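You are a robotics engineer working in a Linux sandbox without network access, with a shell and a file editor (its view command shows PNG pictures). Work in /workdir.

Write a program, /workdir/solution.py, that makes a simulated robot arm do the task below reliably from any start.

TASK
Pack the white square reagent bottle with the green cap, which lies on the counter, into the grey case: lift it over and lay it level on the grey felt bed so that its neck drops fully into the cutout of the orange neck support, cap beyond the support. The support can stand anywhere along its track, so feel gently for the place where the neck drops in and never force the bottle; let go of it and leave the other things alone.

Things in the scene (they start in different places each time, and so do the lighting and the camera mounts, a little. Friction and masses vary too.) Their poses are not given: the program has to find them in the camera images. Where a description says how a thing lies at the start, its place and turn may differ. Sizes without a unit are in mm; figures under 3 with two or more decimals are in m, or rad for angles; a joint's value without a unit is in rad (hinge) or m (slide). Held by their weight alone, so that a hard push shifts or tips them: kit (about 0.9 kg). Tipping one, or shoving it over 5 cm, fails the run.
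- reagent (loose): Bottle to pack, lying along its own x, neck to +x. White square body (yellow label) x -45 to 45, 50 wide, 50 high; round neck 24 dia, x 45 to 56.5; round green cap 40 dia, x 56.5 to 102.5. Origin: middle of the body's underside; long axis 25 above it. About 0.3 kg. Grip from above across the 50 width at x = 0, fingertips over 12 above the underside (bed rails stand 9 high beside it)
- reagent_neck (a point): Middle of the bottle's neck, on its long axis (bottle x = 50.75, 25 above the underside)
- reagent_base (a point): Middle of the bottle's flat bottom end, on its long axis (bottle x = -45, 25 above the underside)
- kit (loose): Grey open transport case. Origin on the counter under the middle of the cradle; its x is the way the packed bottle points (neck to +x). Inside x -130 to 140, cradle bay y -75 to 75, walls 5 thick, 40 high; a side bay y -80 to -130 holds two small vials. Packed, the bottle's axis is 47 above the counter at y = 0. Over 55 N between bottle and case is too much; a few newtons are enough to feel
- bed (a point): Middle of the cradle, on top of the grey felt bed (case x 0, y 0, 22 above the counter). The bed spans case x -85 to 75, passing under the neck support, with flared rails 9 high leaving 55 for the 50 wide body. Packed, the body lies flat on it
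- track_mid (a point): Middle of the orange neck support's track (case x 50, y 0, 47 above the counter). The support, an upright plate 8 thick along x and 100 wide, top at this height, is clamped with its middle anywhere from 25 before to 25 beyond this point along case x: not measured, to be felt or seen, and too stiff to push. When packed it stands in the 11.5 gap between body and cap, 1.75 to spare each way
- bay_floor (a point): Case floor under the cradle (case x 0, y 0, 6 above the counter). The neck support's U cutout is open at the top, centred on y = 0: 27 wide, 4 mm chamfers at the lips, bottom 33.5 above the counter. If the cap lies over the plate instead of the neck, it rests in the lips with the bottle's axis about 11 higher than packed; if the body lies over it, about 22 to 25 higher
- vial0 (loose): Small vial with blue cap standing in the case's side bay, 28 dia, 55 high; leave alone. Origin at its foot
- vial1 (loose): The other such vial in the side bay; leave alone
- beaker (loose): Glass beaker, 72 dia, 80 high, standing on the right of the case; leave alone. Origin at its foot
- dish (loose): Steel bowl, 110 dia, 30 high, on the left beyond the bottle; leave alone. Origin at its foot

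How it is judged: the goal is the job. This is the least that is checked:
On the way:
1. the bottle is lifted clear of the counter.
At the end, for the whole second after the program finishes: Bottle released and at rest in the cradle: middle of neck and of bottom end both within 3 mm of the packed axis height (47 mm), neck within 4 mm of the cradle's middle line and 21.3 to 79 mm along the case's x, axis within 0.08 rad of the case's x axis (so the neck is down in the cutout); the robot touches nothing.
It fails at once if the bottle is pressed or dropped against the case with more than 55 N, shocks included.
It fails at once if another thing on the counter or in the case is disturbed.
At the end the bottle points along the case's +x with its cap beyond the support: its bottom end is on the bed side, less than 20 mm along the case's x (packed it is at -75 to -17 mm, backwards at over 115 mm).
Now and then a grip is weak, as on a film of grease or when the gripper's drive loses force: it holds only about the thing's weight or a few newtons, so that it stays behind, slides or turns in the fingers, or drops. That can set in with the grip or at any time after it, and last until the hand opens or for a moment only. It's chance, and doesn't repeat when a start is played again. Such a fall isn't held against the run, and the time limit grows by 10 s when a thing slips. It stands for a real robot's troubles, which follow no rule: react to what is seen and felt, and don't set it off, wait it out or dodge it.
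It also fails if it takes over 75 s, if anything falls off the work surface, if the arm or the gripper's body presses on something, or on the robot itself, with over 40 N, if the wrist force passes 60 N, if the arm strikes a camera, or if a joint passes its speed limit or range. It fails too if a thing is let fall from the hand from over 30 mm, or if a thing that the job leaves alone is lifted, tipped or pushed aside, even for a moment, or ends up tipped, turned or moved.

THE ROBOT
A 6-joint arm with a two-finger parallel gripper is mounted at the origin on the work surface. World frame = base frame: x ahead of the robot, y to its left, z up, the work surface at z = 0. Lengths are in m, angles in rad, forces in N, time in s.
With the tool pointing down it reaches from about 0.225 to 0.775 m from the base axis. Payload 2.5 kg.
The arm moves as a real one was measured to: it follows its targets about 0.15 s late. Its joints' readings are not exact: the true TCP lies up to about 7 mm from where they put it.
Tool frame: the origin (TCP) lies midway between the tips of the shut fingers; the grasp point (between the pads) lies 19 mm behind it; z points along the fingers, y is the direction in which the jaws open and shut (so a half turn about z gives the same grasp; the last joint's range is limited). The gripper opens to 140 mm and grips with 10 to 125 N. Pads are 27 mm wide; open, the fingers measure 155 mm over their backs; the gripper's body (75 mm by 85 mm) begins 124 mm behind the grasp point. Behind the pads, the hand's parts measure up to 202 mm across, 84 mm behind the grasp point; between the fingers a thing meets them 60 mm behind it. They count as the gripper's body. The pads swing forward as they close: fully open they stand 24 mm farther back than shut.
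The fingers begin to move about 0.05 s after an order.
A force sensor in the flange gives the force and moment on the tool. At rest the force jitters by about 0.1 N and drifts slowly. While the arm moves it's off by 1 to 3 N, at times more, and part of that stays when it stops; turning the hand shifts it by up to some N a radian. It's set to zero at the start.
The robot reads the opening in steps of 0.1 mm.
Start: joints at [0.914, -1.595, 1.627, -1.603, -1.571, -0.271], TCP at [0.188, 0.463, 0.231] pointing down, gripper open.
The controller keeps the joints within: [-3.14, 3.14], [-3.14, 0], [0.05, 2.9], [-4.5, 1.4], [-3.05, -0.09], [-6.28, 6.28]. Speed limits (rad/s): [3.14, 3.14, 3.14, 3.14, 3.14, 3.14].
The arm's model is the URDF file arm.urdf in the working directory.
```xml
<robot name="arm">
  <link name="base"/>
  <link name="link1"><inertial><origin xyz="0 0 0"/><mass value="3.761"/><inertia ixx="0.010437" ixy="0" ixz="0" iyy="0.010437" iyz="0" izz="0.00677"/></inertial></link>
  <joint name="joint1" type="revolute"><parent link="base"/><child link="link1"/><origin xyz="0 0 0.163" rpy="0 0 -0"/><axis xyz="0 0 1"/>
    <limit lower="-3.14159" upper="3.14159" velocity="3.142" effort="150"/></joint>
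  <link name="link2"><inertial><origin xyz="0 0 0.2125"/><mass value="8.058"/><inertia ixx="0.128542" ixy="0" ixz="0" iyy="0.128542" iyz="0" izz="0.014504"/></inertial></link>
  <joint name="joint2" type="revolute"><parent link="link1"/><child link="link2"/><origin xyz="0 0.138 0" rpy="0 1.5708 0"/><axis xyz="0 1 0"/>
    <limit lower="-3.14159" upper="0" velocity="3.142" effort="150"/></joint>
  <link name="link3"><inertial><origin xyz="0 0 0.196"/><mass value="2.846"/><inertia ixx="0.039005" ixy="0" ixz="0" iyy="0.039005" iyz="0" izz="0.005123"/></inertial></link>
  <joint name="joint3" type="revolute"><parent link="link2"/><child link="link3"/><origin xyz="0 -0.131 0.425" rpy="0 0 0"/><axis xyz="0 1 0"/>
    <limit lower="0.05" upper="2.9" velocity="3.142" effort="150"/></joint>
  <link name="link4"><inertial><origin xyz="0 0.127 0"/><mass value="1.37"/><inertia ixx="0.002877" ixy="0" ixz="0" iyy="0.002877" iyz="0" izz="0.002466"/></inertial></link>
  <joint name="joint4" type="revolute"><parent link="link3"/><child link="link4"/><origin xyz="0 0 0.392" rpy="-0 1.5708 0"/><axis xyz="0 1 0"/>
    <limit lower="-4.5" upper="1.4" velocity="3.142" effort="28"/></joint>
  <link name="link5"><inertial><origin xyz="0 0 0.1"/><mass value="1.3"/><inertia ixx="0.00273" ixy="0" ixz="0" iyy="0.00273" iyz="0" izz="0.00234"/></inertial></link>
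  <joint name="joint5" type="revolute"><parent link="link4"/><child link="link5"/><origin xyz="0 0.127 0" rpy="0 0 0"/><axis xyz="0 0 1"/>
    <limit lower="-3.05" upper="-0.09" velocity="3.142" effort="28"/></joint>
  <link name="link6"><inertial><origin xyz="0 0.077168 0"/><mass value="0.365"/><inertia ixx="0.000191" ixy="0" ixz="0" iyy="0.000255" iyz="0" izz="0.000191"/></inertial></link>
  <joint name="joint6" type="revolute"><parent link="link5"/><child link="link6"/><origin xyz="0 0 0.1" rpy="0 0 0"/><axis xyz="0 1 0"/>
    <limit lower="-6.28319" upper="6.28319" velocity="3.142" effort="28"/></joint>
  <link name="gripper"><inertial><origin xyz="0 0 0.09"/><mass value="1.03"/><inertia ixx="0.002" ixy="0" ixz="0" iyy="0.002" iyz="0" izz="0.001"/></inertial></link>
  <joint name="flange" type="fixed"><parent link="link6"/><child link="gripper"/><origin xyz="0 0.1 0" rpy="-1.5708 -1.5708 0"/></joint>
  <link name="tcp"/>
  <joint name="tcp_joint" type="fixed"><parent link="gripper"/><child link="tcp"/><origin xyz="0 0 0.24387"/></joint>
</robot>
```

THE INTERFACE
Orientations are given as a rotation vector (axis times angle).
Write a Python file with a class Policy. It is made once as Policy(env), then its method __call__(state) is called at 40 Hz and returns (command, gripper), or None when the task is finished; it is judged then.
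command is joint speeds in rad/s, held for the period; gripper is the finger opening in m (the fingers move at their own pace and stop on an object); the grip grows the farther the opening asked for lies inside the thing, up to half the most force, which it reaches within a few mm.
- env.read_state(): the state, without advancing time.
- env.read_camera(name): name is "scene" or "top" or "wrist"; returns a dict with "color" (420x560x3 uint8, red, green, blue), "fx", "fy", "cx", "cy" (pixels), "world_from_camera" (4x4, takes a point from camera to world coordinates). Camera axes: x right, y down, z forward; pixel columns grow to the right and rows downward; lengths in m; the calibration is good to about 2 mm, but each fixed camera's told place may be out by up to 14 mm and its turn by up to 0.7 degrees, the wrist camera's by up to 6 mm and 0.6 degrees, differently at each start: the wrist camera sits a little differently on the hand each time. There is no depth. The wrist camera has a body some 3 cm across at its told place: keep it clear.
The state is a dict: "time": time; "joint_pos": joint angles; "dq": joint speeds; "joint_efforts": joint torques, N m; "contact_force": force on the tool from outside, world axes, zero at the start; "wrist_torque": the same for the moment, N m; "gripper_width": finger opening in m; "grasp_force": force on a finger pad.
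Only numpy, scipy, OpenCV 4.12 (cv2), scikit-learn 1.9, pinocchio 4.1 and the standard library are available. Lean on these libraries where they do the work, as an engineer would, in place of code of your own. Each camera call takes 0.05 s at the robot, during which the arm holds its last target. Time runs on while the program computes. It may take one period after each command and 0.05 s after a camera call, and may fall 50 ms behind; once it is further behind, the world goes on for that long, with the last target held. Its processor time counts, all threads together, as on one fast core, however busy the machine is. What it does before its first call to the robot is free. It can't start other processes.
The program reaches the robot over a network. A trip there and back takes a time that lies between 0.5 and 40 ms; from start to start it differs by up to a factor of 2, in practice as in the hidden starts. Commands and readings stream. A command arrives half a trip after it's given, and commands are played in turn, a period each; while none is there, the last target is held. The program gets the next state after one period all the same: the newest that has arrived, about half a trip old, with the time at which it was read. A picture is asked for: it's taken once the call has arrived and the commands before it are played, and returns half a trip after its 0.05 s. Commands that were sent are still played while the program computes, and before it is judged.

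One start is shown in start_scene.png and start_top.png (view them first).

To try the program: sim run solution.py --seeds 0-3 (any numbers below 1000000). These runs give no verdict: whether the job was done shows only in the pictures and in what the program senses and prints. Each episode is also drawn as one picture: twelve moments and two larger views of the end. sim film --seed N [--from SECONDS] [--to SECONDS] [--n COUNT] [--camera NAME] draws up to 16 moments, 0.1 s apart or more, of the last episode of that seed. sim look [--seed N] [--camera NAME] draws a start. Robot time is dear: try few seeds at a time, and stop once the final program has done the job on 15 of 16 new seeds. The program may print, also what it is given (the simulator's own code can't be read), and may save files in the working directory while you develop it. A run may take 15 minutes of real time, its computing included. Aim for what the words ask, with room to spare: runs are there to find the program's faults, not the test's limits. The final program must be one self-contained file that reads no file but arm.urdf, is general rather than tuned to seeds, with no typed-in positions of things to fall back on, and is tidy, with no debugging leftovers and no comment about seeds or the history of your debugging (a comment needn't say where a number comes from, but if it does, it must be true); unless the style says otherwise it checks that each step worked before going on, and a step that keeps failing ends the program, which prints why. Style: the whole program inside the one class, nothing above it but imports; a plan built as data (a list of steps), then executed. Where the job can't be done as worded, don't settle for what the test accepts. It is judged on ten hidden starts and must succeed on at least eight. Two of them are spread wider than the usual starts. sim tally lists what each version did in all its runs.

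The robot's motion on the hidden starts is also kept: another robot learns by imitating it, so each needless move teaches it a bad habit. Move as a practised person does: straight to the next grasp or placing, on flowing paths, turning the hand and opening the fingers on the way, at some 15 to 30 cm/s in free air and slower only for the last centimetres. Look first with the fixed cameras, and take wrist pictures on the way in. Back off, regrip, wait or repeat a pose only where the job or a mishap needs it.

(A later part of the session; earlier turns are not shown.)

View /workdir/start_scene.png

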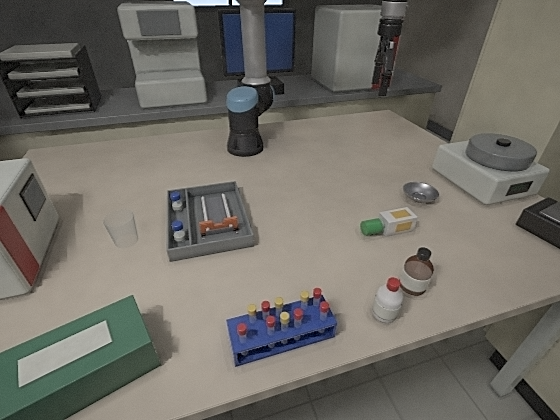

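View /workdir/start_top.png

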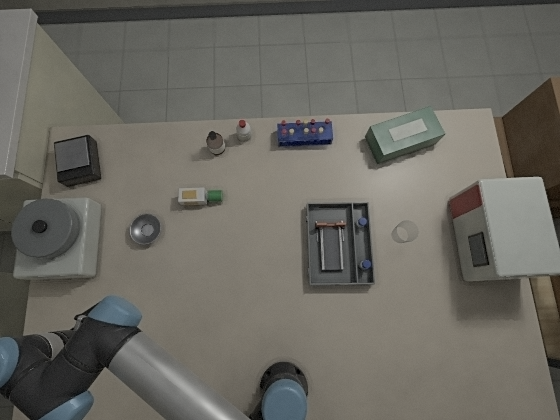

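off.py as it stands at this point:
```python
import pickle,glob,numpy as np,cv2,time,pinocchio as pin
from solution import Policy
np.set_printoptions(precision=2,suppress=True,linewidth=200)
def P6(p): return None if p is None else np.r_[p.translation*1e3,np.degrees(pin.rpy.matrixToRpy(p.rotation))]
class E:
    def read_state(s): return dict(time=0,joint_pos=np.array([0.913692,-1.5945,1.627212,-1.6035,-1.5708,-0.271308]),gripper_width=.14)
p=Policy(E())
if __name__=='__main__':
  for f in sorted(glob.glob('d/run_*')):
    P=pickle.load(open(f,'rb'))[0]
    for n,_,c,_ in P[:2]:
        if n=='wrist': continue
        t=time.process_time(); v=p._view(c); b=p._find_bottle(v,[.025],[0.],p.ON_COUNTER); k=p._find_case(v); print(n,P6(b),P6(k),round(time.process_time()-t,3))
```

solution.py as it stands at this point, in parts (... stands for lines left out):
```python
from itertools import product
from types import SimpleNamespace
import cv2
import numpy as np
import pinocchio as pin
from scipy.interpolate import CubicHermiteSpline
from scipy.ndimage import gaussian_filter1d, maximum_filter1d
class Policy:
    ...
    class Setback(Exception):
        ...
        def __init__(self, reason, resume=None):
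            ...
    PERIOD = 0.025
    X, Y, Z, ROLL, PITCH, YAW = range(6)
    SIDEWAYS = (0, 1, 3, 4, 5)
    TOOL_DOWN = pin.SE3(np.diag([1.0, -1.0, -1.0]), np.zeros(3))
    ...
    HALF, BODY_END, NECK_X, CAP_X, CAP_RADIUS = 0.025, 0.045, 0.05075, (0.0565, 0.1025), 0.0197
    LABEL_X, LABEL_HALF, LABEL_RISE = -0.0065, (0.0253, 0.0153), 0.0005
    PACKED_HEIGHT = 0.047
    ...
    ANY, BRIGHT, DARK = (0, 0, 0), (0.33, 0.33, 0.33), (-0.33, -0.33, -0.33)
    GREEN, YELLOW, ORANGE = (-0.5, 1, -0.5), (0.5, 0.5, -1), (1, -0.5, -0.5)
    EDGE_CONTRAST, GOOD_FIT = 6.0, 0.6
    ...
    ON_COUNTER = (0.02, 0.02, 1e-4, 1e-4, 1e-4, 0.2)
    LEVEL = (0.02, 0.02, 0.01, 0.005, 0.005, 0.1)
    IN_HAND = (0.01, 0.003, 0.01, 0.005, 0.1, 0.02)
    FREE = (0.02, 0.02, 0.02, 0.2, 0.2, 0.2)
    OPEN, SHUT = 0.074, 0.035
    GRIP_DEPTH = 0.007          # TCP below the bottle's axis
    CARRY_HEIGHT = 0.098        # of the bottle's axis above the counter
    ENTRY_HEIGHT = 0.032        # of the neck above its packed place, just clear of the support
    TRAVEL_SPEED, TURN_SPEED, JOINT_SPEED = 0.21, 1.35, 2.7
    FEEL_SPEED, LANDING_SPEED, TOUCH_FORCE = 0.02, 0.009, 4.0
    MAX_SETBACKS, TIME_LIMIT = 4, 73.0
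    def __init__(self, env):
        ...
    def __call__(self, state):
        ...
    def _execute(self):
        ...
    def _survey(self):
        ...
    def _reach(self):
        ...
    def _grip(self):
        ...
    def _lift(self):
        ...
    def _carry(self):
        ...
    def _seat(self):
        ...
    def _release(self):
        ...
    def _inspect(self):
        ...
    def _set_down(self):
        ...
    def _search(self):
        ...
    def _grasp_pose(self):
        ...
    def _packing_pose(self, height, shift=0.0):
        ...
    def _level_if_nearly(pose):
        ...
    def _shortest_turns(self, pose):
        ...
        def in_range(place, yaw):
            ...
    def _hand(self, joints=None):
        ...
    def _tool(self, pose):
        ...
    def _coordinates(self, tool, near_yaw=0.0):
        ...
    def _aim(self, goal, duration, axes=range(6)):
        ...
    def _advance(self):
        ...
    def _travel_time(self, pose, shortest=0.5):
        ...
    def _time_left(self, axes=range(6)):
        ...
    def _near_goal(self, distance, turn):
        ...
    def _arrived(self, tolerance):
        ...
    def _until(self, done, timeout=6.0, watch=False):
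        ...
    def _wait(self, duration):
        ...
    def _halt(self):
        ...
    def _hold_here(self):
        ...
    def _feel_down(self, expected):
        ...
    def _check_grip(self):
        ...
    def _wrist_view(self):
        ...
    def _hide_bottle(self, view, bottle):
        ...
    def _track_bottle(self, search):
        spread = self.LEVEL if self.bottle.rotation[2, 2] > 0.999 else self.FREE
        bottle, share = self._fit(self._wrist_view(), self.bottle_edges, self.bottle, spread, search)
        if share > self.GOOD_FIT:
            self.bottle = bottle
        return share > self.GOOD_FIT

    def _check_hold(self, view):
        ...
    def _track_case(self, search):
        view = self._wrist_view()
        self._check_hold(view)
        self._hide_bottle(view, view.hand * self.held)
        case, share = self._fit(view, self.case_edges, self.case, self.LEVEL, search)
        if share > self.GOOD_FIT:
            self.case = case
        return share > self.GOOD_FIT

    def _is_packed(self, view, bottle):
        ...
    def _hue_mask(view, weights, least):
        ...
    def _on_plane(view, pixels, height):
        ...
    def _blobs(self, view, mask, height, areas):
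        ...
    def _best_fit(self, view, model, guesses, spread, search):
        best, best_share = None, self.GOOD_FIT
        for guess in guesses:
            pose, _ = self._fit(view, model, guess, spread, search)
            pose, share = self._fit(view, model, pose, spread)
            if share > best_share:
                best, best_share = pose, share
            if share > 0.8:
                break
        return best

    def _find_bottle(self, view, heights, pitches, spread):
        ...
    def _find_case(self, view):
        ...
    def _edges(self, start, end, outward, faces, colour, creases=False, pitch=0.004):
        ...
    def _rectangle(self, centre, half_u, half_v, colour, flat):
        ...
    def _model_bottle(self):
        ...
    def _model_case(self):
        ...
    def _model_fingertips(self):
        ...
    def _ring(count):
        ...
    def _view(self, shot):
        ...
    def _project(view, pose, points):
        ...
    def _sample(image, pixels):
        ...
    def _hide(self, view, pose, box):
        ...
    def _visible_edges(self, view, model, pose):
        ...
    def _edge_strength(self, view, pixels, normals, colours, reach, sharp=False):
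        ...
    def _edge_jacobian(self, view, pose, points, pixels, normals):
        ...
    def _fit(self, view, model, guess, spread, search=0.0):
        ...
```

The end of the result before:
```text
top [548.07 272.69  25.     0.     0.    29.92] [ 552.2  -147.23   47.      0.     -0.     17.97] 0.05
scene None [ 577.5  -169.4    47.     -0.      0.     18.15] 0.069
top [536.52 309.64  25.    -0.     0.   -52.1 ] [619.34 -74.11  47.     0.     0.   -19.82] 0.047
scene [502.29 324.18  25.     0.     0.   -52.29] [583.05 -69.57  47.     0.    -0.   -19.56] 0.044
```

```bash
cd /workdir; cat solution.py devtail.txt > dev.py; sim run dev.py --seeds 0-2
```

```text
seed 0: ran (9.56 s)
  peaks (forces smoothed over 0.04 s; joint_speed as a share of its limit): {'wrist_N': 9.47, 'joint_speed': 0.39}
  printed:
    The bottle is packed.
    neck in case [-0.7  0.4 -1.5] [-0.1, 0.0, -0.2] shares B88 B87 K70 K73 K49 K47 F100 B93 B96 B95 B94 K98 B95 K96 B91 K96 d/run_1799214581186.pkl
seed 1: ran (10.52 s)
  peaks (forces smoothed over 0.04 s; joint_speed as a share of its limit): {'wrist_N': 9.15, 'joint_speed': 0.19}
  printed:
    The bottle is packed.
    neck in case [ 1.1 -0.1  1. ] [0.1, -2.1, -0.4] shares B86 B86 K82 K84 F100 B81 B86 B84 B92 K49 B93 K99 B90 K100 B89 K99 d/run_1799214581922.pkl
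seed 2: ran (9.99 s)
  peaks (forces smoothed over 0.04 s; joint_speed as a share of its limit): {'wrist_N': 9.27, 'joint_speed': 0.19}
  printed:
    The bottle is packed.
    neck in case [-0.2  0.  -2.5] [-0.1, -0.5, 0.1] shares B88 B88 K90 K89 F100 B79 B97 B97 B96 K86 B97 K97 B97 K98 d/run_1799214582916.pkl
seed 0 drawn, picture: /workdir/pics/film_9_0.png
seed 1 drawn, picture: /workdir/pics/film_9_1.png
seed 2 drawn, picture: /workdir/pics/film_9_2.png
3 run
```

View /workdir/pics/film_9_1.png

```bash
cd /workdir; cat > tr.py <<'E'
from off import *
import sys
f=sys.argv[1]; P,L,F=pickle.load(open(f,'rb')); a,b,k=float(sys.argv[2]),float(sys.argv[3]),int(sys.argv[4])
np.set_printoptions(precision=1)
for i,kk,M,sh,cam,h,t in F:
    if a<=t<=b: print(i,'%.2f'%t,kk,P6(pin.SE3(M)),'%.2f'%sh,'' if h is None else P6(pin.SE3(h).actInv(pin.SE3(M))))
for j,(st,tg,g) in enumerate(L):
    if a<=st['time']<=b and j%k==0:
        h=p._hand(st['joint_pos']); v=pin.computeFrameJacobian(p.arm,p.arm_data,st['joint_pos'],p.tcp)@st['dq']
        print('%.2f'%st['time'],P6(h)[[0,1,2,4,5]],'tz %.1f v %.0f'%(tg[2]*1e3,np.linalg.norm(v[:3])*1e3),st['contact_force'],np.round(h.rotation.T@st['wrist_torque']*100),'%.1f %.0f'%(st['gripper_width']*1e3,st['grasp_force']))
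E
python tr.py d/run_1799214581922.pkl 0 11 4
```

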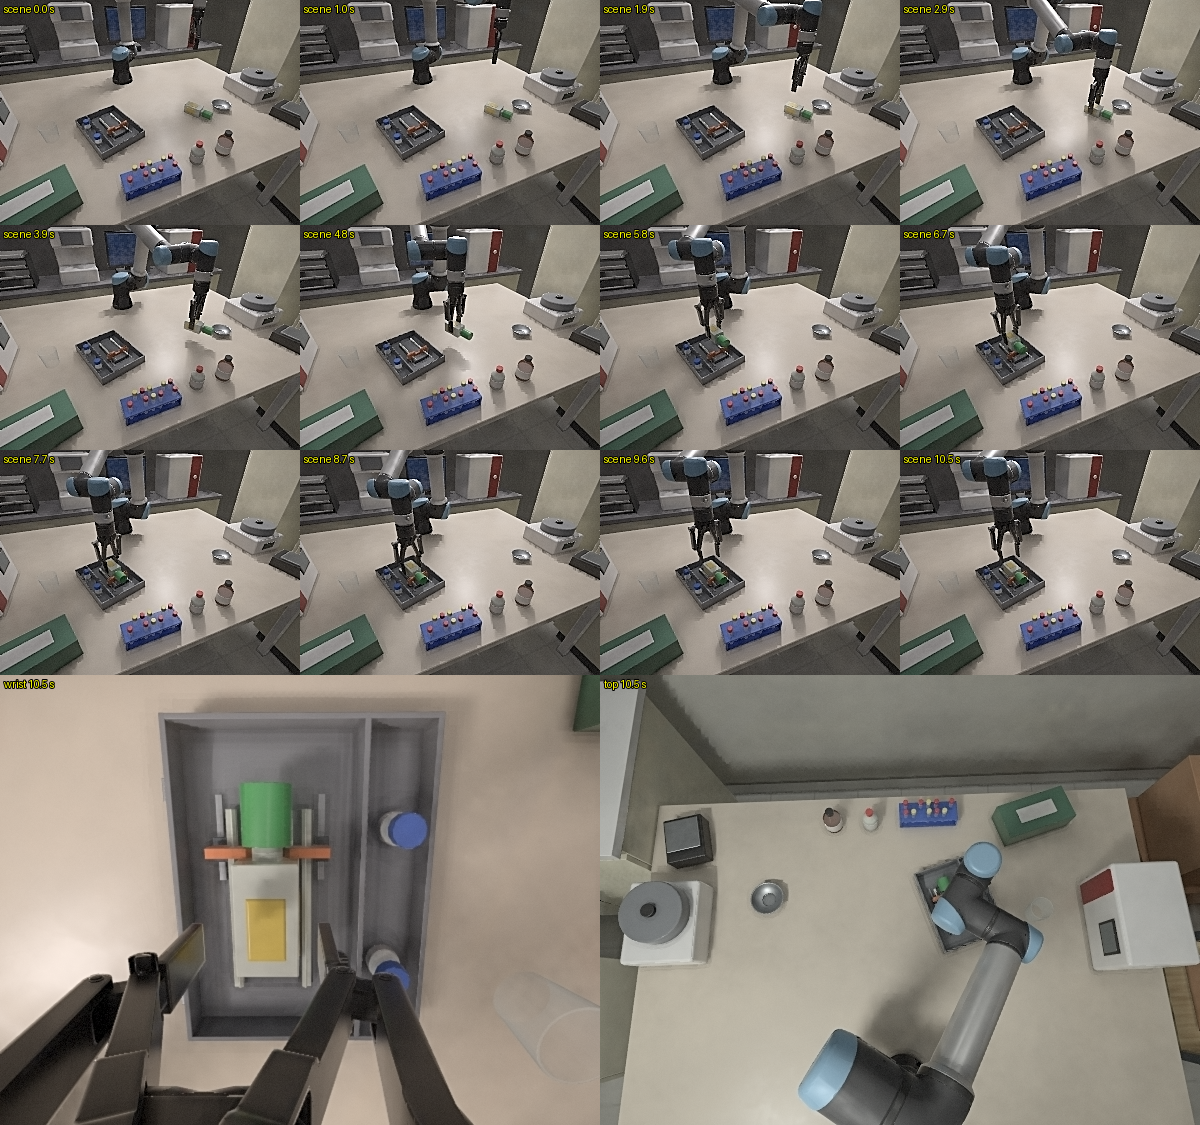

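```text
0 0.00 B [548.1 272.7  25.    0.    0.   29.9] 0.86 
0 0.00 B [548.1 272.7  25.    0.    0.   29.9] 0.86 
0 0.00 K [ 552.2 -147.2   47.     0.    -0.    18. ] 0.82 
0 0.00 K [ 552.2 -147.2   47.     0.    -0.    18. ] 0.84 
1 0.00 F [183.5 462.4 233.  180.    0.   68.2] 1.00 
2 1.68 B [561.  259.2  20.6  -0.1   0.   29.2] 0.81 [ 32.   80.7 116.6 179.9   0.    7.1]
3 2.28 B [560.7 259.6  23.5  -0.1   0.   29.6] 0.86 [  1.5   3.9  63.8 179.9  -0.   -0.1]
4 3.56 B [560.1 259.8  39.5  -0.    0.6  29.6] 0.84 [ -0.1  -0.3  -6.6 180.   -0.5  -0. ]
5 5.21 B [516.  -78.9  98.4   0.1   0.   20.1] 0.92 [   0.5   -0.3   -7.6 -180.     0.     0.1]
5 5.21 K [ 573.1 -164.7   48.7    0.1   -0.    17.7] 0.49 [  24.4  100.    42.  -180.     0.1    2.6]
6 5.58 B [ 507.3 -143.5   99.1    0.1   -0.3   18.4] 0.93 [   0.8   -0.3   -8.4 -179.9    0.3    0.1]
6 5.58 K [ 570.1 -166.4   49.2    0.    -0.    17.7] 0.99 [ 53.1  41.4  41.5 180.    0.1   0.7]
7 6.14 B [ 517.3 -178.8   89.1    0.1   -0.1   17.7] 0.90 [   0.5   -0.2   -7.9 -179.9    0.1    0.1]
7 6.14 K [ 570.  -166.6   49.4    0.    -0.1   17.9] 1.00 [  54.4    4.3   31.9 -180.     0.1   -0.2]
8 9.17 B [ 522.6 -181.5   48.5    0.1   -2.2   17.6] 0.89 [   1.4   -0.8   50.4 -179.9    2.2    0.4]
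8 9.17 K [ 569.9 -166.4   49.4   -0.    -0.1   18. ] 0.99 [  51.    -0.6   49.5 -180.     0.1   -0. ]
0.00 [188.1 463.3 231.2   0.   67.9] tz 231.1 v 1 [0. 0. 0.] [ 1.  1. -1.] 139.9 0
0.20 [188.3 463.2 231.2  -0.   67.9] tz 229.8 v 6 [-0.2  0.1 -0.5] [ 4. -0. -0.] 130.1 0
0.30 [190.3 462.2 230.6  -0.   67.7] tz 227.0 v 44 [-0.7  0.9  0.2] [8. 3. 1.] 105.2 0
0.40 [196.2 459.  228.7  -0.   67. ] tz 222.7 v 96 [-0.7  0.6  0.9] [11.  1. -1.] 80.2 0
0.50 [206.6 453.6 225.4  -0.   66. ] tz 217.3 v 147 [-1.2  1.4  1. ] [10.  1. -2.] 74.0 0
0.60 [221.2 446.  220.9  -0.   64.4] tz 210.8 v 193 [-0.8  0.9  0.1] [ 9. -2.  0.] 74.0 0
0.70 [239.4 436.5 215.2  -0.   62.5] tz 203.5 v 232 [-0.8  0.1 -1.2] [ 6. -1. -2.] 74.0 0
0.80 [260.6 425.4 208.5  -0.   60.3] tz 195.6 v 264 [-1.5 -0.5  0.3] [ 5.  1. -0.] 74.0 0
0.90 [284.3 413.  201.   -0.   57.8] tz 187.2 v 289 [-1.4  0.5  0.3] [ 4. -1. -1.] 74.0 0
1.00 [309.9 399.6 193.1  -0.   55.1] tz 178.5 v 308 [-1.7 -0.8  1.5] [ 3.  1. -1.] 74.0 0
1.10 [336.7 385.5 184.7  -0.   52.3] tz 169.8 v 319 [-3.  -0.3 -0.2] [ 1. -3. -0.] 74.0 0
1.20 [364.1 371.  176.   -0.   49.4] tz 161.1 v 324 [-2.  -0.4 -0.5] [-2. -0. -1.] 74.0 0
1.30 [391.7 356.4 167.4  -0.   46.4] tz 152.8 v 322 [-2.7 -0.6  1.9] [-1.  2. -2.] 74.0 0
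1.40 [418.7 342.  158.9  -0.   43.6] tz 144.9 v 313 [-1.4 -0.4 -0.5] [-5. -1. -1.] 74.0 0
1.50 [444.7 328.2 150.7   0.   40.8] tz 137.7 v 297 [-2.6 -0.9 -0.5] [-3. -0. -1.] 74.0 0
1.60 [468.9 315.2 143.1   0.   38.3] tz 131.3 v 274 [-3.5  0.7 -1.2] [-6.  1. -0.] 74.0 0
1.76 [501.7 297.6 132.6   0.   34.8] tz 125.4 v 179 [-2.4 -2.  -0.5] [-28.  12.  -0.] 74.0 0
1.86 [514.3 290.7 128.4   0.   33.5] tz 117.1 v 155 [-4.1  0.   2.5] [ 5. -1.  0.] 74.0 0
1.96 [527.7 283.1 122.4  -0.   32.2] tz 106.7 v 173 [-3.4 -0.6  0.4] [-3.  1. -1.] 74.0 0
2.06 [540.1 275.2 113.6  -0.   31. ] tz 94.6 v 167 [-4.2 -0.9  0.3] [-4.  2. -1.] 74.0 0
2.16 [549.8 268.3 102.8  -0.   30.1] tz 81.6 v 154 [-2.8 -0.4 -0.3] [-6.  3.  1.] 74.0 0
2.26 [556.3 263.2  90.5  -0.   29.6] tz 68.2 v 142 [-2.2 -0.2  0.4] [-8.  2. -1.] 74.0 0
2.41 [560.2 259.8  73.1   0.   29.2] tz 55.2 v 89 [-3.5 -1.   0.6] [-5.  1. -1.] 74.0 0
2.51 [561.  259.4  63.1  -0.   29.2] tz 43.3 v 112 [-4.  -0.   0.8] [-0. -2.  1.] 74.0 0
2.61 [561.  259.4  51.5   0.   29.3] tz 33.1 v 115 [-3.7 -0.6  1. ] [-0. -0.  1.] 74.0 0
2.71 [560.8 259.5  40.6   0.   29.5] tz 24.9 v 104 [-3.4 -1.5  0.6] [-3.  1. -1.] 74.0 0
2.81 [560.7 259.6  31.1   0.   29.5] tz 19.3 v 85 [-3.5 -1.   0.8] [-1. -1.  0.] 74.0 0
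2.91 [560.6 259.6  23.8   0.   29.6] tz 16.7 v 60 [-3.9 -1.2 -0.1] [-2.  0. -1.] 74.0 0
3.01 [560.6 259.6  19.2   0.   29.6] tz 16.5 v 33 [-4.  -0.8  0.1] [-0.  0. -1.] 74.0 0
3.11 [560.6 259.6  17.2   0.   29.6] tz 16.5 v 10 [-3.5 -0.9 -0.1] [0. 1. 0.] 58.0 0
3.21 [561.1 259.6  17.3  -0.1  29.6] tz 16.8 v 1 [-4.6 -1.7  7.5] [  3. -60.   1.] 48.2 65
3.31 [561.  259.6  17.4  -0.1  29.6] tz 22.8 v 3 [-2.2 -0.6  1.6] [-20.  23.  -0.] 48.2 65
3.41 [560.3 259.5  19.3   0.1  29.6] tz 34.7 v 49 [-3.2 -1.2 -3.7] [ 0. -7.  1.] 48.2 64
3.51 [560.3 259.5  27.1   0.1  29.6] tz 49.8 v 105 [-4.3 -0.5 -4.1] [-1. -5.  0.] 48.2 64
3.66 [560.7 259.6  45.6   0.   29.6] tz 65.6 v 103 [-3.6 -0.7 -3.1] [-2.  3.  3.] 48.2 64
3.76 [560.4 258.8  56.4   0.1  29.5] tz 79.4 v 125 [-3.1  0.2 -4.8] [10.  0. -1.] 48.2 64
3.86 [559.9 254.7  69.5   0.   29.4] tz 88.6 v 146 [-3.8  0.1 -3.4] [11.  5. -0.] 48.2 64
3.96 [558.9 246.   81.1   0.   29.2] tz 91.0 v 148 [-4.4  0.2 -3.8] [11.  2.  0.] 48.2 64
4.06 [557.2 232.4  87.8  -0.   28.8] tz 91.0 v 164 [-2.8  0.7 -2.3] [10.  3. -0.] 48.2 64
4.16 [554.8 214.6  90.    0.   28.3] tz 91.0 v 200 [-3.1  0.2 -2.2] [8. 1. 0.] 48.2 64
4.26 [551.9 193.1  90.6   0.   27.8] tz 91.0 v 234 [-3.2 -1.2 -2.6] [ 7.  3. -3.] 48.2 64
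4.36 [548.7 168.5  90.7   0.   27.1] tz 91.0 v 262 [-2.2 -0.4 -1.6] [ 4. -2. -2.] 48.2 64
4.46 [545.2 141.4  90.8   0.   26.3] tz 91.0 v 283 [-3.8 -0.1 -2.3] [ 6.  1. -1.] 48.2 64
4.56 [541.4 112.5  90.8   0.   25.5] tz 91.0 v 299 [-3.1 -0.6 -2. ] [ 3. -3.  1.] 48.2 64
4.66 [537.4  82.3  90.8   0.   24.7] tz 91.0 v 309 [-2.8 -1.1 -3.3] [ 0. -4. -1.] 48.2 64
4.76 [533.3  51.5  90.8   0.   23.8] tz 91.0 v 313 [-3.6 -1.4 -2.8] [-2. -5.  1.] 48.2 64
4.86 [529.2  20.6  90.8   0.   23. ] tz 91.0 v 310 [-3.7  0.2 -2.9] [-3. -7.  0.] 48.2 64
4.96 [525.1  -9.8  90.8   0.   22.2] tz 91.0 v 301 [-5.6 -2.  -3.1] [-3. -6.  1.] 48.2 64
5.06 [521.2 -39.   90.8   0.   21.3] tz 91.0 v 287 [-5.8 -0.7 -3. ] [-5. -8. -0.] 48.2 64
5.16 [517.4 -66.4  90.8   0.   20.6] tz 91.0 v 267 [-4.8 -2.1 -2.5] [-8. -9. -1.] 48.2 64
5.31 [ 512.5 -101.3   90.7    0.    19.6] tz 91.0 v 163 [-5.1 -1.7 -2.9] [-25. -15.   1.] 48.2 64
5.41 [ 510.3 -117.    90.7    0.    19.2] tz 91.0 v 166 [-5.3 -0.9 -3.9] [ 0. -4.  2.] 48.2 64
5.51 [ 508.1 -133.3   90.8    0.    18.7] tz 91.0 v 157 [-4.5 -0.8 -2.7] [-11. -10.   0.] 48.2 64
5.67 [ 505.3 -153.    90.7    0.    18.2] tz 90.7 v 81 [-4.7 -2.2 -3.1] [-22. -15.   1.] 48.2 64
5.77 [ 504.7 -159.2   90.6    0.    18. ] tz 88.8 v 58 [-5.2 -0.2 -2.9] [ 3. -8. -0.] 48.2 64
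5.87 [ 505.9 -165.2   89.6    0.    17.9] tz 85.6 v 68 [-5.  -0.4 -2.7] [ -1. -11.   1.] 48.2 64
5.97 [ 509.2 -171.2   87.4    0.    17.8] tz 81.7 v 76 [-6.2 -0.7 -2.9] [-5. -8. -0.] 48.2 64
6.07 [ 513.7 -176.3   84.1    0.    17.8] tz 77.9 v 73 [-4.3 -1.1 -2.1] [-7. -5. -1.] 48.2 64
6.22 [ 519.  -180.9   78.5    0.    17.8] tz 75.2 v 40 [-4.8 -0.4 -2.5] [-10.   0.   1.] 48.2 64
6.32 [ 520.4 -181.9   76.2    0.    17.8] tz 73.2 v 23 [-5.3 -0.6 -3.1] [-4. -2.  0.] 48.2 64
6.42 [ 520.9 -182.3   74.3    0.    17.8] tz 71.2 v 20 [-4.9 -0.5 -2.4] [-3. -5.  2.] 48.2 64
6.52 [ 521.  -182.4   72.3    0.    17.9] tz 69.2 v 20 [-4.7 -1.1 -2.5] [-3. -7.  1.] 48.2 64
6.62 [ 521.  -182.5   70.3    0.    18. ] tz 67.2 v 21 [-4.6 -0.6 -2.7] [-3. -6.  1.] 48.2 64
6.72 [ 521.  -182.5   68.3    0.    18. ] tz 65.2 v 20 [-5.1 -1.3 -2.4] [-3. -6.  1.] 48.2 64
6.82 [ 521.1 -182.5   66.3    0.    18. ] tz 63.2 v 20 [-4.5 -0.4 -3.1] [-3. -7. -0.] 48.2 64
6.92 [ 521.  -182.5   64.3    0.    18. ] tz 61.2 v 20 [-5.  -0.5 -2.9] [-4. -6.  1.] 48.2 64
7.02 [ 521.  -182.5   62.3    0.    18. ] tz 59.2 v 20 [-4.2 -1.  -2.3] [-3. -3.  2.] 48.2 64
7.12 [ 521.  -182.5   60.3    0.    18. ] tz 57.2 v 20 [-5.3 -0.5 -2.2] [-2. -5.  3.] 48.2 64
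7.22 [ 521.1 -182.5   58.3    0.    18. ] tz 55.2 v 20 [-4.7 -0.6 -2.6] [-3. -4.  1.] 48.2 64
7.32 [ 521.  -182.5   56.3    0.    18. ] tz 53.2 v 20 [-5.1 -1.2 -2.1] [-4. -4. -0.] 48.2 64
7.42 [ 521.  -182.5   54.3    0.    18. ] tz 51.2 v 21 [-5.1 -1.1 -2.6] [-3. -6.  1.] 48.2 64
7.52 [ 521.  -182.5   52.3    0.    18. ] tz 49.2 v 19 [-5.2 -0.8 -2.1] [-4. -5. -0.] 48.2 64
7.62 [ 521.  -182.5   50.3    0.    18. ] tz 47.2 v 20 [-5.1 -0.6 -3. ] [-1. -5. -0.] 48.2 64
7.72 [ 521.  -182.5   48.3    0.    18. ] tz 45.2 v 20 [-4.4 -0.8 -2. ] [-3. -5.  1.] 48.2 64
7.82 [ 521.  -182.5   46.3    0.    18. ] tz 43.2 v 20 [-5.  -0.8 -1.6] [-2. -4.  1.] 48.2 64
7.92 [ 521.  -182.5   44.3    0.    18. ] tz 42.3 v 18 [-5.2 -1.3 -2.6] [-3. -4.  2.] 48.2 64
8.02 [ 521.  -182.4   42.8    0.    18. ] tz 41.4 v 12 [-4.4 -0.9 -2. ] [-4. -5.  3.] 48.2 64
8.12 [ 521.  -182.5   41.8    0.    18. ] tz 40.5 v 10 [-4.8 -0.8 -2. ] [-5. -6.  0.] 48.2 64
8.22 [ 521.  -182.5   40.8    0.    18. ] tz 39.6 v 9 [-4.5 -0.3 -2.9] [-3. -4.  1.] 48.2 64
8.32 [ 521.  -182.5   39.9    0.    18. ] tz 38.7 v 9 [-5.1 -1.1 -2.4] [-2. -5.  2.] 48.2 64
8.42 [ 521.2 -182.6   39.3    0.    18. ] tz 39.4 v 6 [-6.9  0.5  7.3] [ 47. -58.   4.] 48.2 65
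8.52 [ 521.2 -182.6   39.1    0.    18. ] tz 39.7 v 2 [-5.2 -0.8  0.8] [-2. -1.  2.] 64.3 0
8.62 [ 521.2 -182.5   39.4    0.    18. ] tz 46.1 v 9 [-5.  -0.6 -0.1] [-2. -0.  0.] 74.0 0
8.72 [ 521.1 -182.5   42.5    0.    18. ] tz 58.7 v 57 [-5.  -0.7 -1.4] [-2. -1.  1.] 74.0 0
8.82 [ 521.1 -182.5   51.     0.    18. ] tz 74.4 v 112 [-4.7 -1.7 -1. ] [ 0. -1.  3.] 74.0 0
8.92 [ 521.2 -182.6   64.1    0.    18. ] tz 90.0 v 145 [-6.  -0.3 -1.3] [-4. -3.  1.] 74.0 0
9.02 [ 521.4 -182.7   79.1    0.    18. ] tz 102.6 v 151 [-5.1 -1.8 -1.1] [-3. -2.  3.] 74.0 0
9.12 [ 521.5 -182.7   93.2   -0.    18. ] tz 109.1 v 127 [-5.  -1.1  0.5] [-5. -1.  0.] 74.0 0
```

```bash
cd /workdir; python - <<'E'
s=open('solution.py').read()
s=s.replace("""        bottle, share = self._fit(self._wrist_view(), self.bottle_edges, self.bottle, spread, search)
        if share > self.GOOD_FIT:
            self.bottle = bottle
        return share > self.GOOD_FIT
""","""        bottle = self._best_fit(self._wrist_view(), self.bottle_edges, [self.bottle], spread, search)
        self.bottle = self.bottle if bottle is None else bottle
        return bottle is not None
""")
s=s.replace("""        case, share = self._fit(view, self.case_edges, self.case, self.LEVEL, search)
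        if share > self.GOOD_FIT:
            self.case = case
        return share > self.GOOD_FIT
""","""        case = self._best_fit(view, self.case_edges, [self.case], self.LEVEL, search)
        self.case = self.case if case is None else case
        return case is not None
""")
s=s.replace("""            pose, _ = self._fit(view, model, guess, spread, search)
            pose, share = self._fit(view, model, pose, spread)
""","""            pose, share = self._fit(view, model, guess, spread, search)
            if share < 0.9:
                pose, share = self._fit(view, model, pose, spread, search / 5)
""")
open('solution.py','w').write(s)
E
cat > watch.txt <<'E'
    def _set_down(s):
        for i in range(6):
            s._wrist_view(); s.env.read_camera('scene'); yield from s._wait(.2)
        s.MAX_SETBACKS=0; raise s.Setback('watched')
    _search=_set_down
E
cat solution.py devtail.txt watch.txt > dev.py; sim run dev.py --seeds 3-12 | grep -v drawn
```

```text
seed 3: ran (10.13 s)
  peaks (forces smoothed over 0.04 s; joint_speed as a share of its limit): {'wrist_N': 9.79, 'joint_speed': 0.19}
  printed:
    The bottle is packed.
    neck in case [ 0.   0.4 -1.1] [-0.2, -0.5, 0.1] shares B83 B83 K94 F100 B74 B75 B99 B98 B97 K84 K84 B98 K95 B91 K93 d/run_1799214640598.pkl
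seed 4: ran (10.83 s)
  peaks (forces smoothed over 0.04 s; joint_speed as a share of its limit): {'wrist_N': 8.57, 'joint_speed': 0.61}
  printed:
    The bottle is packed.
    neck in case [-0.8  0.2 -2.1] [-0.4, -0.2, -0.1] shares B78 B79 B79 B79 B79 B79 B78 B79 K72 K73 K44 K42 F100 B87 B87 B91 B96 B96 K95 B97 K100 B96 K99 d/run_1799214641041.pkl
seed 5: ran (9.28 s)
  peaks (forces smoothed over 0.04 s; joint_speed as a share of its limit): {'wrist_N': 11.08, 'joint_speed': 0.63}
  printed:
    The bottle is packed.
    neck in case [-0.3  0.3 -0.7] [0.1, -0.5, 0.0] shares B85 B85 K89 K86 F100 B67 B67 B92 B87 B96 K97 B95 K97 B88 K97 d/run_1799214640400.pkl
seed 6: ran (9.49 s)
  peaks (forces smoothed over 0.04 s; joint_speed as a share of its limit): {'wrist_N': 9.47, 'joint_speed': 0.18}
  printed:
    The bottle is packed.
    neck in case [-0.3  0.5 -2.8] [-0.3, 0.2, 0.0] shares B75 B75 B75 B76 B75 B75 B70 B75 K62 K61 K30 K33 F63 B70 B70 B84 B84 B83 B91 K98 B86 K99 B93 K99 d/run_1799214640249.pkl
seed 7: ran (9.58 s)
  peaks (forces smoothed over 0.04 s; joint_speed as a share of its limit): {'wrist_N': 11.22, 'joint_speed': 0.49}
  printed:
    The bottle is packed.
    neck in case [-0.5  0.1 -1.3] [0.1, 0.1, -0.0] shares B81 B80 K87 K87 F100 B96 B97 B96 B95 K93 B96 K98 B94 K96 d/run_1799214651206.pkl
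seed 8: ran (9.63 s)
  peaks (forces smoothed over 0.04 s; joint_speed as a share of its limit): {'wrist_N': 14.97, 'joint_speed': 0.44}
  printed:
    The bottle is packed.
    neck in case [-0.5 -0.2 -4. ] [-0.0, 0.2, -0.3] shares B83 B83 K73 K72 K40 K42 F100 B86 B86 B87 B87 B77 B89 K99 B90 K94 B89 K99 d/run_1799214653778.pkl
seed 9: ran (10.63 s)
  peaks (forces smoothed over 0.04 s; joint_speed as a share of its limit): {'wrist_N': 8.92, 'joint_speed': 0.78}
  printed:
    The bottle is packed.
    neck in case [-0.8  0.1 -3.8] [0.1, -0.3, 0.0] shares B80 B80 K79 K79 K60 K61 F100 B66 B66 B85 B85 B84 B85 K86 K86 B92 K98 B85 K98 d/run_1799214654612.pkl
seed 10: ran (10.14 s)
  peaks (forces smoothed over 0.04 s; joint_speed as a share of its limit): {'wrist_N': 12.96, 'joint_speed': 0.65}
  printed:
    The bottle is packed.
    neck in case [-0.2  0.3  0.1] [0.1, -1.2, -0.3] shares B89 B90 K61 K59 K38 K43 K85 K82 F100 B83 B80 B91 B81 B84 K91 B92 K100 B96 K99 d/run_1799214652512.pkl
seed 11: ran (9.57 s)
  peaks (forces smoothed over 0.04 s; joint_speed as a share of its limit): {'wrist_N': 10.23, 'joint_speed': 0.47}
  printed:
    The bottle is packed.
    neck in case [-0.1 -0.9 -1.4] [-0.0, -0.2, -0.2] shares B90 B90 K74 K73 K52 K54 F100 B54 B62 B95 B93 B95 K88 K87 B91 K99 B96 K99 d/run_1799214662413.pkl
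seed 12: ran (10.67 s)
  peaks (forces smoothed over 0.04 s; joint_speed as a share of its limit): {'wrist_N': 8.19, 'joint_speed': 0.78}
  printed:
    The bottle is packed.
    neck in case [-0.2  0.5 -2.7] [-0.1, -0.1, -0.1] shares B89 B89 K90 F100 B84 B85 B96 B94 B86 K92 B94 K100 B97 K99 d/run_1799214663000.pkl
10 run
```

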